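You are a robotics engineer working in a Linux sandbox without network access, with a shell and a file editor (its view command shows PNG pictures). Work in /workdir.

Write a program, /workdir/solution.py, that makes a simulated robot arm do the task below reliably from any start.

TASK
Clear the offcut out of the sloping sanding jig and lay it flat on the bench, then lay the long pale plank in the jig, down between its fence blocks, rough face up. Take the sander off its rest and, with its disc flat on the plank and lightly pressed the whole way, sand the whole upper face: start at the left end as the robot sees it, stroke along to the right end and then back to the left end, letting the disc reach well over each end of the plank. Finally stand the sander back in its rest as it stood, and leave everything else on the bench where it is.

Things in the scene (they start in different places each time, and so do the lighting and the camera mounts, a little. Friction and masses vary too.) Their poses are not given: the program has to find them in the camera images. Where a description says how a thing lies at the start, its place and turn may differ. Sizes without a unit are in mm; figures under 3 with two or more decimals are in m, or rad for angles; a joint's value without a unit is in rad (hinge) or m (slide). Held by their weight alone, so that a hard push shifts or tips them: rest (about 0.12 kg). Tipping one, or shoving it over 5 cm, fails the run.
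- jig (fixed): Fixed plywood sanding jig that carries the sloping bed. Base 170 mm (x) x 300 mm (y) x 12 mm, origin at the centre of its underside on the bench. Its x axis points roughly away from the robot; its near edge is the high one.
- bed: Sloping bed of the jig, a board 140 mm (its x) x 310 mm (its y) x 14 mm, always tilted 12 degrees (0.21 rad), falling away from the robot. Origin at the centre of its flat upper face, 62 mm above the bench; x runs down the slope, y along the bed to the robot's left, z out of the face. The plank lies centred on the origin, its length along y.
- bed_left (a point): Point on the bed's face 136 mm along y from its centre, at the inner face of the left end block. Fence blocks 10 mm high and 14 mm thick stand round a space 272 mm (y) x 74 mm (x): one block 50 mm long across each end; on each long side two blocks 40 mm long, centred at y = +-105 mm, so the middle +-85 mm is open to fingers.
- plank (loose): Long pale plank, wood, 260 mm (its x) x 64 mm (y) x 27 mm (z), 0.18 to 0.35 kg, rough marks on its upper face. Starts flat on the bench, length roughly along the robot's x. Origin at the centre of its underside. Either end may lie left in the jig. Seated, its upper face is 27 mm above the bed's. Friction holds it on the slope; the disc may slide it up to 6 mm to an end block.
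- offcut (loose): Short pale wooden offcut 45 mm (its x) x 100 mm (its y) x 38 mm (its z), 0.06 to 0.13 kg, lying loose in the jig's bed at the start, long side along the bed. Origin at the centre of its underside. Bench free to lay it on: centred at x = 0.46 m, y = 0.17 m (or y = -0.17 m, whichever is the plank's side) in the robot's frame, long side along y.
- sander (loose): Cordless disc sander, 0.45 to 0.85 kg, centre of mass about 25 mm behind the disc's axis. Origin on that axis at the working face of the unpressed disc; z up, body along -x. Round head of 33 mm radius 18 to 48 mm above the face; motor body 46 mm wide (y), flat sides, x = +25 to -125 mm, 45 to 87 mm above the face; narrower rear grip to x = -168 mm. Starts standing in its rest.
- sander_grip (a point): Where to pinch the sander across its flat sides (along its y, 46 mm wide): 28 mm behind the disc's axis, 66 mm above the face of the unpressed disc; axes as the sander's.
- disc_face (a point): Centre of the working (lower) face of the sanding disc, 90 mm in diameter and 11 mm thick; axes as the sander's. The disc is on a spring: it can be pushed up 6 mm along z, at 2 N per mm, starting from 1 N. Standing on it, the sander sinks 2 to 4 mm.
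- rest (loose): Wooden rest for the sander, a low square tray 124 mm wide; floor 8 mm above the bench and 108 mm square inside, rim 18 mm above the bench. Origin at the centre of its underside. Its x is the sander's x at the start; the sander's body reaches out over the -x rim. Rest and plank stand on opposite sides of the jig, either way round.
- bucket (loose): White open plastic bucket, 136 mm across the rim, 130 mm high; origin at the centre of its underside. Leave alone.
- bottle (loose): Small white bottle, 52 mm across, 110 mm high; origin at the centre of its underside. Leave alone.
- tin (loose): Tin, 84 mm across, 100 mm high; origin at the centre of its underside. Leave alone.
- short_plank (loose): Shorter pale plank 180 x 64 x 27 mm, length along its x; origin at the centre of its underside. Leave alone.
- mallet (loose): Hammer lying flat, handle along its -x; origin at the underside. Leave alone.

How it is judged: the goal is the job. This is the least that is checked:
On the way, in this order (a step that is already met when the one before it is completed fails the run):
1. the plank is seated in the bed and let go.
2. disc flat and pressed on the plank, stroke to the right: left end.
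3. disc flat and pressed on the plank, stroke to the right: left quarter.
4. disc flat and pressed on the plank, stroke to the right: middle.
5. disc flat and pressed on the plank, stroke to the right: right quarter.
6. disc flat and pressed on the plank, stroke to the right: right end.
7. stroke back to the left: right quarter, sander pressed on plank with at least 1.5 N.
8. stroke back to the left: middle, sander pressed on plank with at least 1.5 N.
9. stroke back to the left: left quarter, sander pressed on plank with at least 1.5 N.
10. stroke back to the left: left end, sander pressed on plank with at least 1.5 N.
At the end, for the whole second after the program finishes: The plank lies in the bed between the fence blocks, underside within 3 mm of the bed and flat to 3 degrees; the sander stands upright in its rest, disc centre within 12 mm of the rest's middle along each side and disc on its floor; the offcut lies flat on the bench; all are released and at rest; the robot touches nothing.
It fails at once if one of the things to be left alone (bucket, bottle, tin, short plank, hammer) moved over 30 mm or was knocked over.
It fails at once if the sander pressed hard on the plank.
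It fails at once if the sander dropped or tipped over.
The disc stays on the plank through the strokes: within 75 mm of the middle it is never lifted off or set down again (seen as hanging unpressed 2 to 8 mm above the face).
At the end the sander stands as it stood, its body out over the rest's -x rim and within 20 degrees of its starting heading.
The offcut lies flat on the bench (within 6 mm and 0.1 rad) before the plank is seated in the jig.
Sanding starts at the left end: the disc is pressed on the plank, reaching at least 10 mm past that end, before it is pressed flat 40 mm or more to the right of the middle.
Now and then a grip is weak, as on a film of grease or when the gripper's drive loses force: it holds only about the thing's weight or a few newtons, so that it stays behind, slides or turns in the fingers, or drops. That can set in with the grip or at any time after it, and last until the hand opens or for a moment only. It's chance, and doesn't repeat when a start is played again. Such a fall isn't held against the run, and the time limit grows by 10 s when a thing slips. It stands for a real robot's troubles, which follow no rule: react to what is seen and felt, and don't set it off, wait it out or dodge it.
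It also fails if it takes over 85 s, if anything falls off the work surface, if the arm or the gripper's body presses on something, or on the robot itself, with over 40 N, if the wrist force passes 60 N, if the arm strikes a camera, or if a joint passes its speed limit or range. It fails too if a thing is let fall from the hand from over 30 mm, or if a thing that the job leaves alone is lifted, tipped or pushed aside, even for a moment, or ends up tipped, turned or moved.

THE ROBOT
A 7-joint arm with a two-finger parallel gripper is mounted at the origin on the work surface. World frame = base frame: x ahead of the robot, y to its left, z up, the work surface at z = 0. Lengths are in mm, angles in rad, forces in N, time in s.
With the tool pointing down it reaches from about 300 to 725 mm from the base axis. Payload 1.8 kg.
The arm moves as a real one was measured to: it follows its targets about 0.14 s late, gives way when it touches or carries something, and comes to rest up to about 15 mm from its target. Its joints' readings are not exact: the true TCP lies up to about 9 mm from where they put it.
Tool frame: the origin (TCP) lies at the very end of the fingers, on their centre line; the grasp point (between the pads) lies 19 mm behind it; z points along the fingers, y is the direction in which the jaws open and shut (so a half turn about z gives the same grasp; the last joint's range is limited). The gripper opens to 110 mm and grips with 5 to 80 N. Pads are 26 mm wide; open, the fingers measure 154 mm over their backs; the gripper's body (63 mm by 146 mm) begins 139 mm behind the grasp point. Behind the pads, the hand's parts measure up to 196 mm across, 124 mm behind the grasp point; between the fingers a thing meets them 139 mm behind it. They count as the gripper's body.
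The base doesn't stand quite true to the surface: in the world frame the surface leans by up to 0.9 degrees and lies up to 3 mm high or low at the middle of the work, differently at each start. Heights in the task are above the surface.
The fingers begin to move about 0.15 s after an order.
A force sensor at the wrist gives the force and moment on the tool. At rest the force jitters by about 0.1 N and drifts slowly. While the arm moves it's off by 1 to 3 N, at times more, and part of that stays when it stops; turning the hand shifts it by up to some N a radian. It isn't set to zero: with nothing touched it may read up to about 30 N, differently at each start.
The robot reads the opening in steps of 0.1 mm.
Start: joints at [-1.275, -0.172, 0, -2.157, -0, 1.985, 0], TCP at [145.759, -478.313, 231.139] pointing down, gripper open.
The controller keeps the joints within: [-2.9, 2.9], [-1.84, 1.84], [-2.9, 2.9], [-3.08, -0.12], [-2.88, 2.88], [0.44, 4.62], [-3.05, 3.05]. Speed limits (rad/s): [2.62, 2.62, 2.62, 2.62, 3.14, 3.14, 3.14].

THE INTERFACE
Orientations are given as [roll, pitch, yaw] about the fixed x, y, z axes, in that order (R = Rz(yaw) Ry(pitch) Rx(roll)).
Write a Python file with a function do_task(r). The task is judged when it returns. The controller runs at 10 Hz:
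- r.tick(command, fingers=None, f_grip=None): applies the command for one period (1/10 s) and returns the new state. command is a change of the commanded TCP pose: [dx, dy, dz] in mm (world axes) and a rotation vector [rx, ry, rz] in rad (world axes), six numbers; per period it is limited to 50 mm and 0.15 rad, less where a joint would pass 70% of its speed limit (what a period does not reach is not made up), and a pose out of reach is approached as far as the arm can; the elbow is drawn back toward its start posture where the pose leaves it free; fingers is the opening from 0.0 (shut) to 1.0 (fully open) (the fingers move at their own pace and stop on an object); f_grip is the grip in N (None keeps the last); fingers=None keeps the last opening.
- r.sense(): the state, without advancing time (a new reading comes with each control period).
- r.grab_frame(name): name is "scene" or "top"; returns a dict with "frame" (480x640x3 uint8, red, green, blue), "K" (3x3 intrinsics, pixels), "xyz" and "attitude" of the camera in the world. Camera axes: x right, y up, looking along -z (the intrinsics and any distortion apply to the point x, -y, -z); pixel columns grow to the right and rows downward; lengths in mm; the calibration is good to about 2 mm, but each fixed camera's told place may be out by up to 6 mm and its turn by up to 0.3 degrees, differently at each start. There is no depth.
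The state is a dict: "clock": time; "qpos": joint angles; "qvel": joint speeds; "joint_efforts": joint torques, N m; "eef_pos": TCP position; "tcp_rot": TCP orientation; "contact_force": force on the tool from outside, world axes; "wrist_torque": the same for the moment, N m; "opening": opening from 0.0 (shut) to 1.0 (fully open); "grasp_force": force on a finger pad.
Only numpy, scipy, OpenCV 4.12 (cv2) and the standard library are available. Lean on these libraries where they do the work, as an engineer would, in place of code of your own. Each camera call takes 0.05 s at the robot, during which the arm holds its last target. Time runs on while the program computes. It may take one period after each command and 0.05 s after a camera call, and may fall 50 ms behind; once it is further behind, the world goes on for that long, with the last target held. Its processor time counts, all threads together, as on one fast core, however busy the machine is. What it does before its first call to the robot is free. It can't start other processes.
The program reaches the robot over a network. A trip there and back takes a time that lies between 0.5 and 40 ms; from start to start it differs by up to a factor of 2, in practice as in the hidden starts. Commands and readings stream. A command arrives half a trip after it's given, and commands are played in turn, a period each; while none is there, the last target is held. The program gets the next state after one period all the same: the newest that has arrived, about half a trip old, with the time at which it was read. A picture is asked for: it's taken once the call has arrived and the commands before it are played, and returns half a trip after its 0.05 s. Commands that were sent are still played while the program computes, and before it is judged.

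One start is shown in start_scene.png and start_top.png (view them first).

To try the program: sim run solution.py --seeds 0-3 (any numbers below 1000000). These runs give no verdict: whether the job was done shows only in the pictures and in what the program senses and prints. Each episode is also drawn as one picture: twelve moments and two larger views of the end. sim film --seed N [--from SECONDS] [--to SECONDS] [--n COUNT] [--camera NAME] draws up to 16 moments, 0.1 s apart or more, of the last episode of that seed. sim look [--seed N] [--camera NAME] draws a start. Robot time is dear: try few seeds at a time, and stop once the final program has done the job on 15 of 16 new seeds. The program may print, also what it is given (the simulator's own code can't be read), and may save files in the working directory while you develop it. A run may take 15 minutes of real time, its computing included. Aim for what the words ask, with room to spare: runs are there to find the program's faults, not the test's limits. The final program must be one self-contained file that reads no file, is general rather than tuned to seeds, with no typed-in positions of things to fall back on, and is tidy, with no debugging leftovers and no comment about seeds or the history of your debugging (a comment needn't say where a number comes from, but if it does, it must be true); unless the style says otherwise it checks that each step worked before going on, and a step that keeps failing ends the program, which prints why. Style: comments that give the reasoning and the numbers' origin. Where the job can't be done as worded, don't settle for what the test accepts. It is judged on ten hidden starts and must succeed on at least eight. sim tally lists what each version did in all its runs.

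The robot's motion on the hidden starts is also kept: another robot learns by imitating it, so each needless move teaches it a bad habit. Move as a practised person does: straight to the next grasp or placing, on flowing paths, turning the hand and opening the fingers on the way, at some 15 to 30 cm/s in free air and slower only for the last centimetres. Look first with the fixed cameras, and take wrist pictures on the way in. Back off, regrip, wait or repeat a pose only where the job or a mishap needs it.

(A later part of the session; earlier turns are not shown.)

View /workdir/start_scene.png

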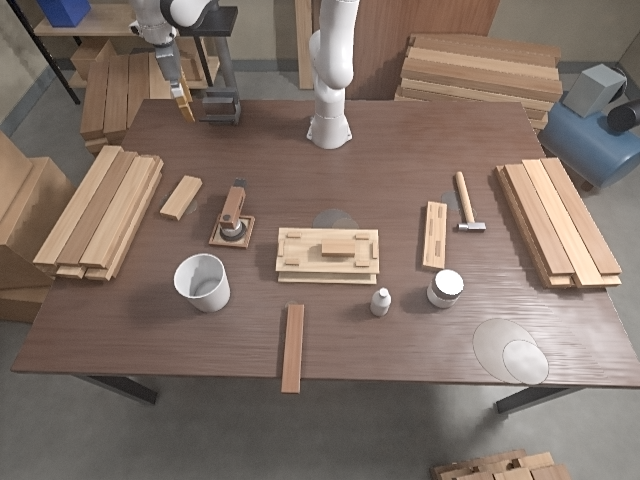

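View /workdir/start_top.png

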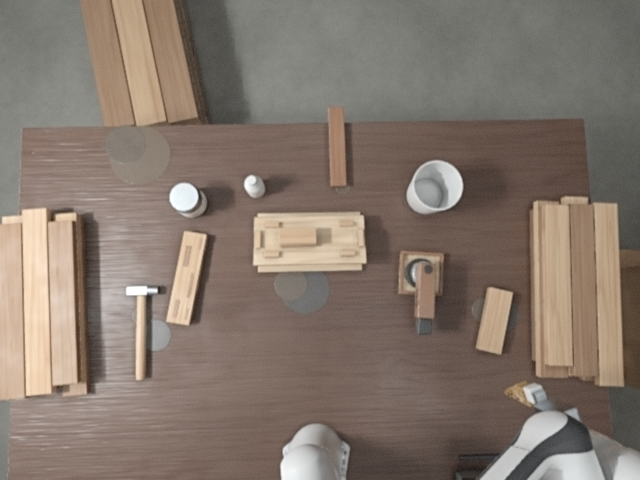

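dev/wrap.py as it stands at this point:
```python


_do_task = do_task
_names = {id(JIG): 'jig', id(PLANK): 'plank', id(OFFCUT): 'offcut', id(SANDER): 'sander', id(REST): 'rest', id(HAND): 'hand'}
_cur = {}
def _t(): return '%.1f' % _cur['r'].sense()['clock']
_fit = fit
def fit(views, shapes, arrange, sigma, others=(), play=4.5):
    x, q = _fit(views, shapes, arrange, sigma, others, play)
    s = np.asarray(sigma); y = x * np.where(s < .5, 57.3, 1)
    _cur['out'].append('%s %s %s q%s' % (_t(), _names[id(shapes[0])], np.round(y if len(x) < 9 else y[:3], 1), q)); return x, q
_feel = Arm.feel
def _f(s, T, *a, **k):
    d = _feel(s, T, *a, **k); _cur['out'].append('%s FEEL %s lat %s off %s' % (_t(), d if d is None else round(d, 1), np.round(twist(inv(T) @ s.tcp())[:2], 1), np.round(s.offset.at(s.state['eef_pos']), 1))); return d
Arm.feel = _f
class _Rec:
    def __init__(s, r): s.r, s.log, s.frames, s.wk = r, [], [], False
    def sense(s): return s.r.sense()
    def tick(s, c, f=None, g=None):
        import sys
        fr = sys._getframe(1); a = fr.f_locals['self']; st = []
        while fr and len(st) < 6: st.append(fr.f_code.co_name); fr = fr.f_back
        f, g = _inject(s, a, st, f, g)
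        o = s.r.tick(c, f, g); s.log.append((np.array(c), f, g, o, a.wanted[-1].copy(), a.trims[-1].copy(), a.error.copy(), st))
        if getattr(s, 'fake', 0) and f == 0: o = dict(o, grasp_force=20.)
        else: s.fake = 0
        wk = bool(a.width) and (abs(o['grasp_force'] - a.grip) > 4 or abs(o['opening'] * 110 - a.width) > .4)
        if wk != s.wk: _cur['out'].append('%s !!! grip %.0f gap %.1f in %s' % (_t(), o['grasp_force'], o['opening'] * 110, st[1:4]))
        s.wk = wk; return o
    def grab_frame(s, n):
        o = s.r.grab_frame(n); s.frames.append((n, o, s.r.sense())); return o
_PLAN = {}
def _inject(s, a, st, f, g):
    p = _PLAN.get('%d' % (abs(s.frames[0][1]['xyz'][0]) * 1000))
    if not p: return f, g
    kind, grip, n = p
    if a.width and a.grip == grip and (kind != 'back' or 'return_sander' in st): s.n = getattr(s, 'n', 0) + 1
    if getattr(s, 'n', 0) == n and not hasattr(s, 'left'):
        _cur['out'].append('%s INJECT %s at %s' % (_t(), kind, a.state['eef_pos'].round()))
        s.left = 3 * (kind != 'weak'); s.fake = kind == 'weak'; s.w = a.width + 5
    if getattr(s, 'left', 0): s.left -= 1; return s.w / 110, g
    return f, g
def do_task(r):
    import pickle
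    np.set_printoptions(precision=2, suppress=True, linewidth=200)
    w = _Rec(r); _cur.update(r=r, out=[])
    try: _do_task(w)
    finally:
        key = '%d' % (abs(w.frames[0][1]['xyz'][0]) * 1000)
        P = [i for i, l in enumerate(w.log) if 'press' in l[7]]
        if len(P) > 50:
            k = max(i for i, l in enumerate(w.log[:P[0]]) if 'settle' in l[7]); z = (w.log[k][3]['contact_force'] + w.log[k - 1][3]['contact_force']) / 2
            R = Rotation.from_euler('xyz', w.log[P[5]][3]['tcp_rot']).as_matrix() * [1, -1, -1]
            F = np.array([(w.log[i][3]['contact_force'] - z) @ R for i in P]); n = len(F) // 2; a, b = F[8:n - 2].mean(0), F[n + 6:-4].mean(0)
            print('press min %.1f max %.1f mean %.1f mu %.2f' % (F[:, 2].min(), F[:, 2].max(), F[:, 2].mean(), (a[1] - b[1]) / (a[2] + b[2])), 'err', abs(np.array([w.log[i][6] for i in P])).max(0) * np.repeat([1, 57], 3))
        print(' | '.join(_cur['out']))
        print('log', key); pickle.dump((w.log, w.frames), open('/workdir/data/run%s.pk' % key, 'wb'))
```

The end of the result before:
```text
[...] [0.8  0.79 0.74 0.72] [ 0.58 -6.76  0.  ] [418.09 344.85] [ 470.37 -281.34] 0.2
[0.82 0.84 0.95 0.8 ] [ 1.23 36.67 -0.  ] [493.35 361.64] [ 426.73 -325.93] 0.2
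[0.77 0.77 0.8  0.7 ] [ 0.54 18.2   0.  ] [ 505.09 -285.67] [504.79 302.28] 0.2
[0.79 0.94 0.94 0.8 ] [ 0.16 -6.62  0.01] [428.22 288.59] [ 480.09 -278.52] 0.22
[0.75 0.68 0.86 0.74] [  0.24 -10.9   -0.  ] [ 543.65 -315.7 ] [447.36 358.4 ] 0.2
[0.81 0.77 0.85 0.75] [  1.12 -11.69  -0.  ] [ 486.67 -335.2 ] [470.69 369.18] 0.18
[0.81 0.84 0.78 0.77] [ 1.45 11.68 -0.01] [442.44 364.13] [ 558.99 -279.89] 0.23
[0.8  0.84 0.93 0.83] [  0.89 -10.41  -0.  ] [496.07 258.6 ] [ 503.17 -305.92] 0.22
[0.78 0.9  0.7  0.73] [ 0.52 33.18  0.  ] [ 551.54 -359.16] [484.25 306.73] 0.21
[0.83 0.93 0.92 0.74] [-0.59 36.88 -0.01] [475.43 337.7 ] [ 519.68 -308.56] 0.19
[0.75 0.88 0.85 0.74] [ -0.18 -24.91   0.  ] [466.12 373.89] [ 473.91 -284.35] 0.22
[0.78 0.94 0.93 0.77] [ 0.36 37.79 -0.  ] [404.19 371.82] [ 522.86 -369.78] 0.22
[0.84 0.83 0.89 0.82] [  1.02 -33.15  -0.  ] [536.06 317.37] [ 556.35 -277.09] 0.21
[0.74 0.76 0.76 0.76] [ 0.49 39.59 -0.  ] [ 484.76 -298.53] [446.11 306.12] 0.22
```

```bash
cd /workdir; sed -i "s/if a.width and a.grip == grip and (kind != 'back' or 'return_sander' in st)/if a.width and a.grip == grip and (kind != 'back' or 'return_sander' in st) and (kind != 'lift' or ('lift' in st and 'sand' in st))/" dev/wrap.py
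cat > dev/flt.py <<'E'
import sys,re
for l in sys.stdin:
    ps=l.rstrip().split(' | ')
    if len(ps)>3: ps=[re.sub(r' off \[.*\]','',p) for p in ps if not re.search(r'\d hand ',p) and 'jig' not in p[4:9]]
    if 'drawn' not in l: print(' | '.join(ps if len(ps)<32 else [p for p in ps if not re.search(r'q\[0\.[0-5]',p)]))
E
cat solution.py dev/wrap.py > dev/try.py; echo "_PLAN={'427428':('lift',80,1),'489672':('back',80,16)}" >> dev/try.py; sim run dev/try.py --seeds 6-13 | python dev/flt.py
```

```text
seed 6: ran (46.14 s, 1.51 s of it while the program computed)
  peaks (forces smoothed over 0.04 s; joint_speed as a share of its limit): {'wrist_N': 14.78, 'joint_speed': 0.51}
  printed:
    32.5 s, sander: it slipped out of the fingers
    32.7 s, sander: the hand ran into something
    32.9 s, sander: the hand ran into something
    done
    press min 4.7 max 7.8 mean 6.3 mu 0.20 err [3.43 3.81 1.62 0.36 0.3  0.37]
    0.3 jig [ 0.8 -0.   0.2] q[0.8  0.87 0.78 0.77] | 3.9 FEEL 1.8 lat [ 1.9 -0.6] | 7.3 FEEL -0.7 lat [-1.  -1.4] | 7.7 offcut [-0.5  3.6  2.3] q[0.95] | 11.1 FEEL -0.4 lat [ 0.1 -0.8] | 15.1 plank [ 1.3 -1.3  0.   0.   0.4 -0. ] q[0.8] | 16.2 FEEL -0.1 lat [-0.5  0.3] | 16.6 plank [ 0.3 -1.2 -0.3] q[0.81] | 22.6 sander [0.9 0.2 0.1 0.  0.6 0.2] q[0.8] | 22.6 rest [2.9 1.9 0.3] q[0.79] | 23.8 FEEL -0.7 lat [ 1.9 -1.2] | 31.9 INJECT back at [419. 340. 178.] | 32.1 !!! grip 1 gap 46.1 in ['move', 'return_sander', 'use_sander'] | 32.6 !!! grip 3 gap 1.4 in ['release', 'persist', 'do_task'] | 36.5 sander [-0.4 -2.5 -4.2] q[0.66] | 36.5 sander [ 1.3 -3.8  8.  -0.4 -0.1 -0.3] q[0.79] | 36.5 sander [ 0.  -0.3  1.2  0.2  0.  -0. ] q[0.78] | 36.7 sander [-2.1 -0.5 -2.8] q[0.79] | 36.7 sander [ 0.  -0.6  1.4 -0.1 -0.  -0. ] q[0.78] | 36.7 sander [ 0.1  0.  -0.9 -0.2 -0.1 -0. ] q[0.79] | 42.9 sander [-0.9  0.2  0.3 -0.   1.   0.2] q[0.8] | 43.7 FEEL 9.6 lat [-1.6  1.2] | 44.1 sander [ 2.1  2.7 -3.3] q[0.73] | 44.8 plank [0.  0.1 0. ] q[0.77] | 44.8 sander [ 0.5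  0.  -0.2] q[0.77]
    log 489672
seed 7: ran (40.95 s, 0.2 s of it while the program computed)
  peaks (forces smoothed over 0.04 s; joint_speed as a share of its limit): {'wrist_N': 6.87, 'joint_speed': 0.48}
  printed:
    5.1 s, offcut: the grip is weak
    33.1 s, sander: gripping it afresh
    done
    press min 4.7 max 8.2 mean 6.2 mu 0.21 err [2.71 4.31 2.   0.45 0.43 0.22]
    0.3 jig [ 1.1  0.3 -0.2] q[0.8  0.9  0.71 0.72] | 4.0 FEEL 2.2 lat [ 2.1 -0.9] | 4.8 !!! grip 3 gap 44.7 in ['lift', 'take', 'clear_offcut'] | 4.9 !!! grip 3 gap 44.7 in ['release', 'take', 'clear_offcut'] | 5.2 offcut [-2.8  1.  -0.1] q[0.91] | 8.9 FEEL -1.3 lat [0.3 0.1] | 9.3 offcut [-1.9 -1.  -1. ] q[0.71] | 12.8 FEEL 0.2 lat [ 0.5 -0.6] | 16.6 plank [ 0.6  2.  -0.3  0.  -0.   0.1] q[0.86] | 17.7 FEEL -0.4 lat [-1.4  0.6] | 18.0 plank [ 0.  -0.6  0.5] q[0.84] | 25.1 sander [ 1.8  1.2  0.2 -0.   0.7 -0. ] q[0.76] | 25.1 rest [-3.7 -1.4 -2.2] q[0.78] | 26.2 FEEL 2.8 lat [3.  1.7] | 32.2 INJECT lift at [584. 129. 156.] | 32.4 !!! grip 18 gap 44.6 in ['lift', 'sand', 'use_sander'] | 33.1 FEEL 5.5 lat [ 1.6 -4.8] | 33.2 !!! grip 80 gap 41.8 in ['regrip', 'sand', 'use_sander'] | 33.8 sander [ 9.6 -3.6] q[0.77] | 37.3 sander [-4.4 -0.7  0.   0.  -1.7 -0.6] q[0.62] | 38.4 FEEL 6.8 lat [2.  0.9] | 38.8 sander [ 3.8 -0.6 -2.6] q[0.77] | 39.6 plank [ 0.2 -0.   0.2] q[0.8] | 39.6 sander [0.7 0.2 1.4] q[0.74]
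    log 427428
seed 8: ran (36.18 s, 0.17 s of it while the program computed)
  peaks (forces smoothed over 0.04 s; joint_speed as a share of its limit): {'wrist_N': 8.89, 'joint_speed': 0.48}
  printed:
    done
    press min 4.4 max 7.7 mean 6.5 mu 0.22 err [3.1  5.81 1.73 0.39 0.26 0.4 ]
    0.3 jig [ 0.1 -0.3  0.1] q[0.8  0.88 0.94 0.82] | 4.0 FEEL -0.4 lat [-0.3 -0.9] | 7.5 FEEL -1.2 lat [ 0.1 -0.2] | 7.9 offcut [-0.8  2.9  1.8] q[0.85] | 11.4 FEEL -1.4 lat [ 0.5 -0.2] | 15.7 plank [ 0.2 -0.5 -0.2 -0.   0.3 -0.1] q[0.85] | 16.8 FEEL 0.3 lat [-0.1  1. ] | 17.2 plank [ 1.1 -1.2 -0.2] q[0.91] | 22.7 sander [ 0.8  0.5  0.1 -0.   0.2 -0. ] q[0.8] | 22.7 rest [ 1.1 -1.  -0.7] q[0.81] | 23.8 FEEL 2.1 lat [ 1.9 -0.5] | 32.3 sander [-2.5  0.5  0.2 -0.  -0.2  0.1] q[0.8] | 33.6 FEEL -0.8 lat [ 0.7 -1.1] | 34.0 sander [0.8 1.  0.2] q[0.8] | 34.9 plank [ 0.1 -0.1  0.1] q[0.96] | 34.9 sander [ 0.3 -0.2 -0.1] q[0.8]
    log 477718
seed 9: ran (38.07 s, 0.13 s of it while the program computed)
  peaks (forces smoothed over 0.04 s; joint_speed as a share of its limit): {'wrist_N': 7.36, 'joint_speed': 0.48}
  printed:
    5.1 s, offcut: the grip is weak
    done
    press min 4.6 max 8.2 mean 6.4 mu 0.21 err [2.79 5.04 1.34 0.37 0.3  0.26]
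    0.3 jig [ 1.1 -0.2  0.3] q[0.82 0.93 0.92 0.74] | 4.0 FEEL -2.4 lat [ 0.4 -0.1] | 4.8 !!! grip 9 gap 44.3 in ['lift', 'take', 'clear_offcut'] | 4.9 !!! grip 40 gap 42.8 in ['release', 'take', 'clear_offcut'] | 5.3 offcut [ 1.3 -0.6  0.4] q[0.96] | 9.2 FEEL 0.0 lat [-0.3 -1.7] | 9.5 offcut [2.6 4.9 0.7] q[0.86] | 13.3 FEEL 0.1 lat [0.3 0.1] | 17.2 plank [ 1.1 -1.2  0.2 -0.   0.9 -0.2] q[0.95] | 18.3 FEEL -1.0 lat [-0.8  0.5] | 18.6 plank [ 0.6 -1.2 -0.2] q[0.9] | 24.5 sander [ 0.4 -0.5  0.2 -0.  -1.1 -0.2] q[0.72] | 24.5 rest [ 0.4 -1.9 -1.8] q[0.8] | 25.6 FEEL 2.5 lat [ 0.5 -1.9] | 34.2 sander [-0.7 -0.1  0.4  0.  -0.5  0.4] q[0.72] | 35.5 FEEL -1.7 lat [1.2 0.5] | 35.9 sander [ 2.2 -2.1 -0.4] q[0.77] | 36.8 plank [ 1.3 -0.1  0.2] q[0.95] | 36.8 sander [ 0.1 -0.3 -0.1] q[0.77]
    log 462264
seed 10: ran (35.43 s, 0.17 s of it while the program computed)
  peaks (forces smoothed over 0.04 s; joint_speed as a share of its limit): {'wrist_N': 10.65, 'joint_speed': 0.53}
  printed:
    done
    press min 4.6 max 8.0 mean 6.3 mu 0.17 err [3.3  3.11 1.49 0.36 0.25 0.41]
    0.3 jig [ 0.4 -0.   0.1] q[0.84 0.83 0.9  0.83] | 3.9 FEEL 1.3 lat [ 0.8 -0.7] | 6.3 !!! grip 11 gap 44.2 in ['move', 'travel', 'put'] | 6.4 !!! grip 40 gap 42.6 in ['move', 'travel', 'put'] | 7.1 FEEL 5.8 lat [-0.9 -1.3] | 7.5 offcut [ 0.6  3.6 -0.9] q[0.86] | 11.5 FEEL -1.2 lat [ 1.3 -0.6] | 14.8 plank [ 0.2 -0.2  0.   0.   0.5 -0.3] q[0.87] | 15.9 FEEL -0.3 lat [-1.4  1. ] | 16.3 plank [-0.7 -1.4 -0.3] q[0.89] | 21.9 sander [-0.9 -0.5  0.   0.   0.4 -0.1] q[0.79] | 21.9 rest [ 1.8 -1.5 -2. ] q[0.81] | 23.0 FEEL 0.9 lat [ 0.8 -1.7] | 31.7 sander [ 0.4 -0.3  0.1  0.  -0.3  0.1] q[0.84] | 32.9 FEEL 0.9 lat [1. 1.] | 33.2 sander [ 0.2 -1.4 -0.2] q[0.77] | 34.1 plank [ 0.1 -0.  -0. ] q[0.96] | 34.1 sander [ 0.2 -0.2 -0.1] q[0.81]
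    log 488915
seed 11: ran (37.98 s, 0.15 s of it while the program computed)
  peaks (forces smoothed over 0.04 s; joint_speed as a share of its limit): {'wrist_N': 7.49, 'joint_speed': 0.54}
  printed:
    done
    press min 4.4 max 7.9 mean 6.3 mu 0.15 err [4.95 3.79 1.6  0.35 0.39 0.34]
    0.3 jig [-0.4 -0.3 -0.1] q[0.79 0.95 0.93 0.78] | 4.0 FEEL 0.1 lat [ 0.7 -1.1] | 7.7 FEEL -2.5 lat [ 0.2 -1.6] | 8.0 offcut [-2.4  3.5 -1. ] q[0.96] | 11.4 FEEL 0.1 lat [-0.1 -0.7] | 15.4 plank [ 2.8 -1.8 -0.1 -0.   0.5 -0.4] q[0.95] | 16.6 FEEL 0.1 lat [-0.5  1.4] | 17.0 plank [-0.5 -1.3 -0.5] q[0.95] | 23.9 sander [-1.3  0.4  0.   0.   0.2  0.1] q[0.82] | 23.9 rest [-2.3  0.5 -0.2] q[0.82] | 25.0 FEEL 3.1 lat [-0.3 -0.9] | 34.1 sander [ 0.3  2.1  0.4  0.  -0.5 -0.4] q[0.77] | 35.4 FEEL -2.1 lat [ 0.2 -0.7] | 35.8 sander [0.1 0.3 0.7] q[0.74] | 36.7 plank [-0.  -0.2  0. ] q[0.98] | 36.7 sander [0.4 0.1 0.3] q[0.77]
    log 438926
seed 12: ran (36.73 s, 0.19 s of it while the program computed)
  peaks (forces smoothed over 0.04 s; joint_speed as a share of its limit): {'wrist_N': 8.35, 'joint_speed': 0.51}
  printed:
    done
    press min 4.3 max 7.6 mean 6.4 mu 0.26 err [5.74 5.32 1.49 0.41 0.39 0.42]
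    0.3 jig [ 0.3 -0.2 -0.3] q[0.75 0.89 0.85 0.73] | 4.0 FEEL 1.7 lat [ 1.3 -0.9] | 7.5 FEEL -1.2 lat [-0.4 -0.3] | 7.9 offcut [-0.1  4.4  1.2] q[0.85] | 11.4 FEEL -0.6 lat [0.3 0.3] | 15.3 plank [ 0.4 -0.8  0.1  0.   0.4 -0.3] q[0.95] | 16.5 FEEL -0.2 lat [-1.5  0.6] | 16.9 plank [-0.2 -1.6 -0.1] q[0.89] | 23.1 sander [-1.3 -0.4  0.  -0.  -1.4 -0.2] q[0.75] | 23.1 rest [-0.  -3.7  1. ] q[0.79] | 24.1 FEEL 3.7 lat [-1.5 -2. ] | 32.9 sander [ 0.3  1.2  0.3 -0.  -2.   0. ] q[0.72] | 34.2 FEEL -2.9 lat [1.8 0.7] | 34.5 sander [ 4.7 -3.5  1.6] q[0.72] | 35.4 plank [-0.1  0.4 -0.3] q[0.96] | 35.4 sander [ 1.2  0.  -1.3] q[0.7]
    log 446648
seed 13: ran (38.08 s, 0.17 s of it while the program computed)
  peaks (forces smoothed over 0.04 s; joint_speed as a share of its limit): {'wrist_N': 9.01, 'joint_speed': 0.47}
  printed:
    done
    press min 4.4 max 8.6 mean 6.6 mu 0.21 err [2.89 5.47 1.8  0.35 0.48 0.29]
    0.3 jig [0.6 0.2 0. ] q[0.74 0.76 0.77 0.76] | 4.1 FEEL -0.2 lat [-0.5 -0.8] | 7.7 FEEL 0.1 lat [ 0.6 -1.2] | 8.1 offcut [ 1.  -2.3 -0.7] q[0.87] | 11.6 FEEL -0.4 lat [ 0.6 -0.6] | 15.3 plank [ 0.4  0.9  0.  -0.  -0.1  0.1] q[0.8] | 16.5 FEEL -0.1 lat [-1.3  0.1] | 16.9 plank [-1.3 -0.1  0.5] q[0.87] | 23.8 sander [ 1.3 -0.3  0.2 -0.  -0.6  0. ] q[0.77] | 23.8 rest [-0.6  3.   0.1] q[0.78] | 25.0 FEEL 0.3 lat [1.8 1.4] | 34.2 sander [ 0.5 -0.3  0.4 -0.  -0.9 -0.2] q[0.66] | 35.5 FEEL 0.5 lat [0.5 0.6] | 35.9 sander [ 0.5  0.6 -1.5] q[0.74] | 36.8 plank [-0.1 -0.2 -0.1] q[0.92] | 36.8 sander [0.7 0.1 0.5] q[0.75]
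    log 484496
8 run
```

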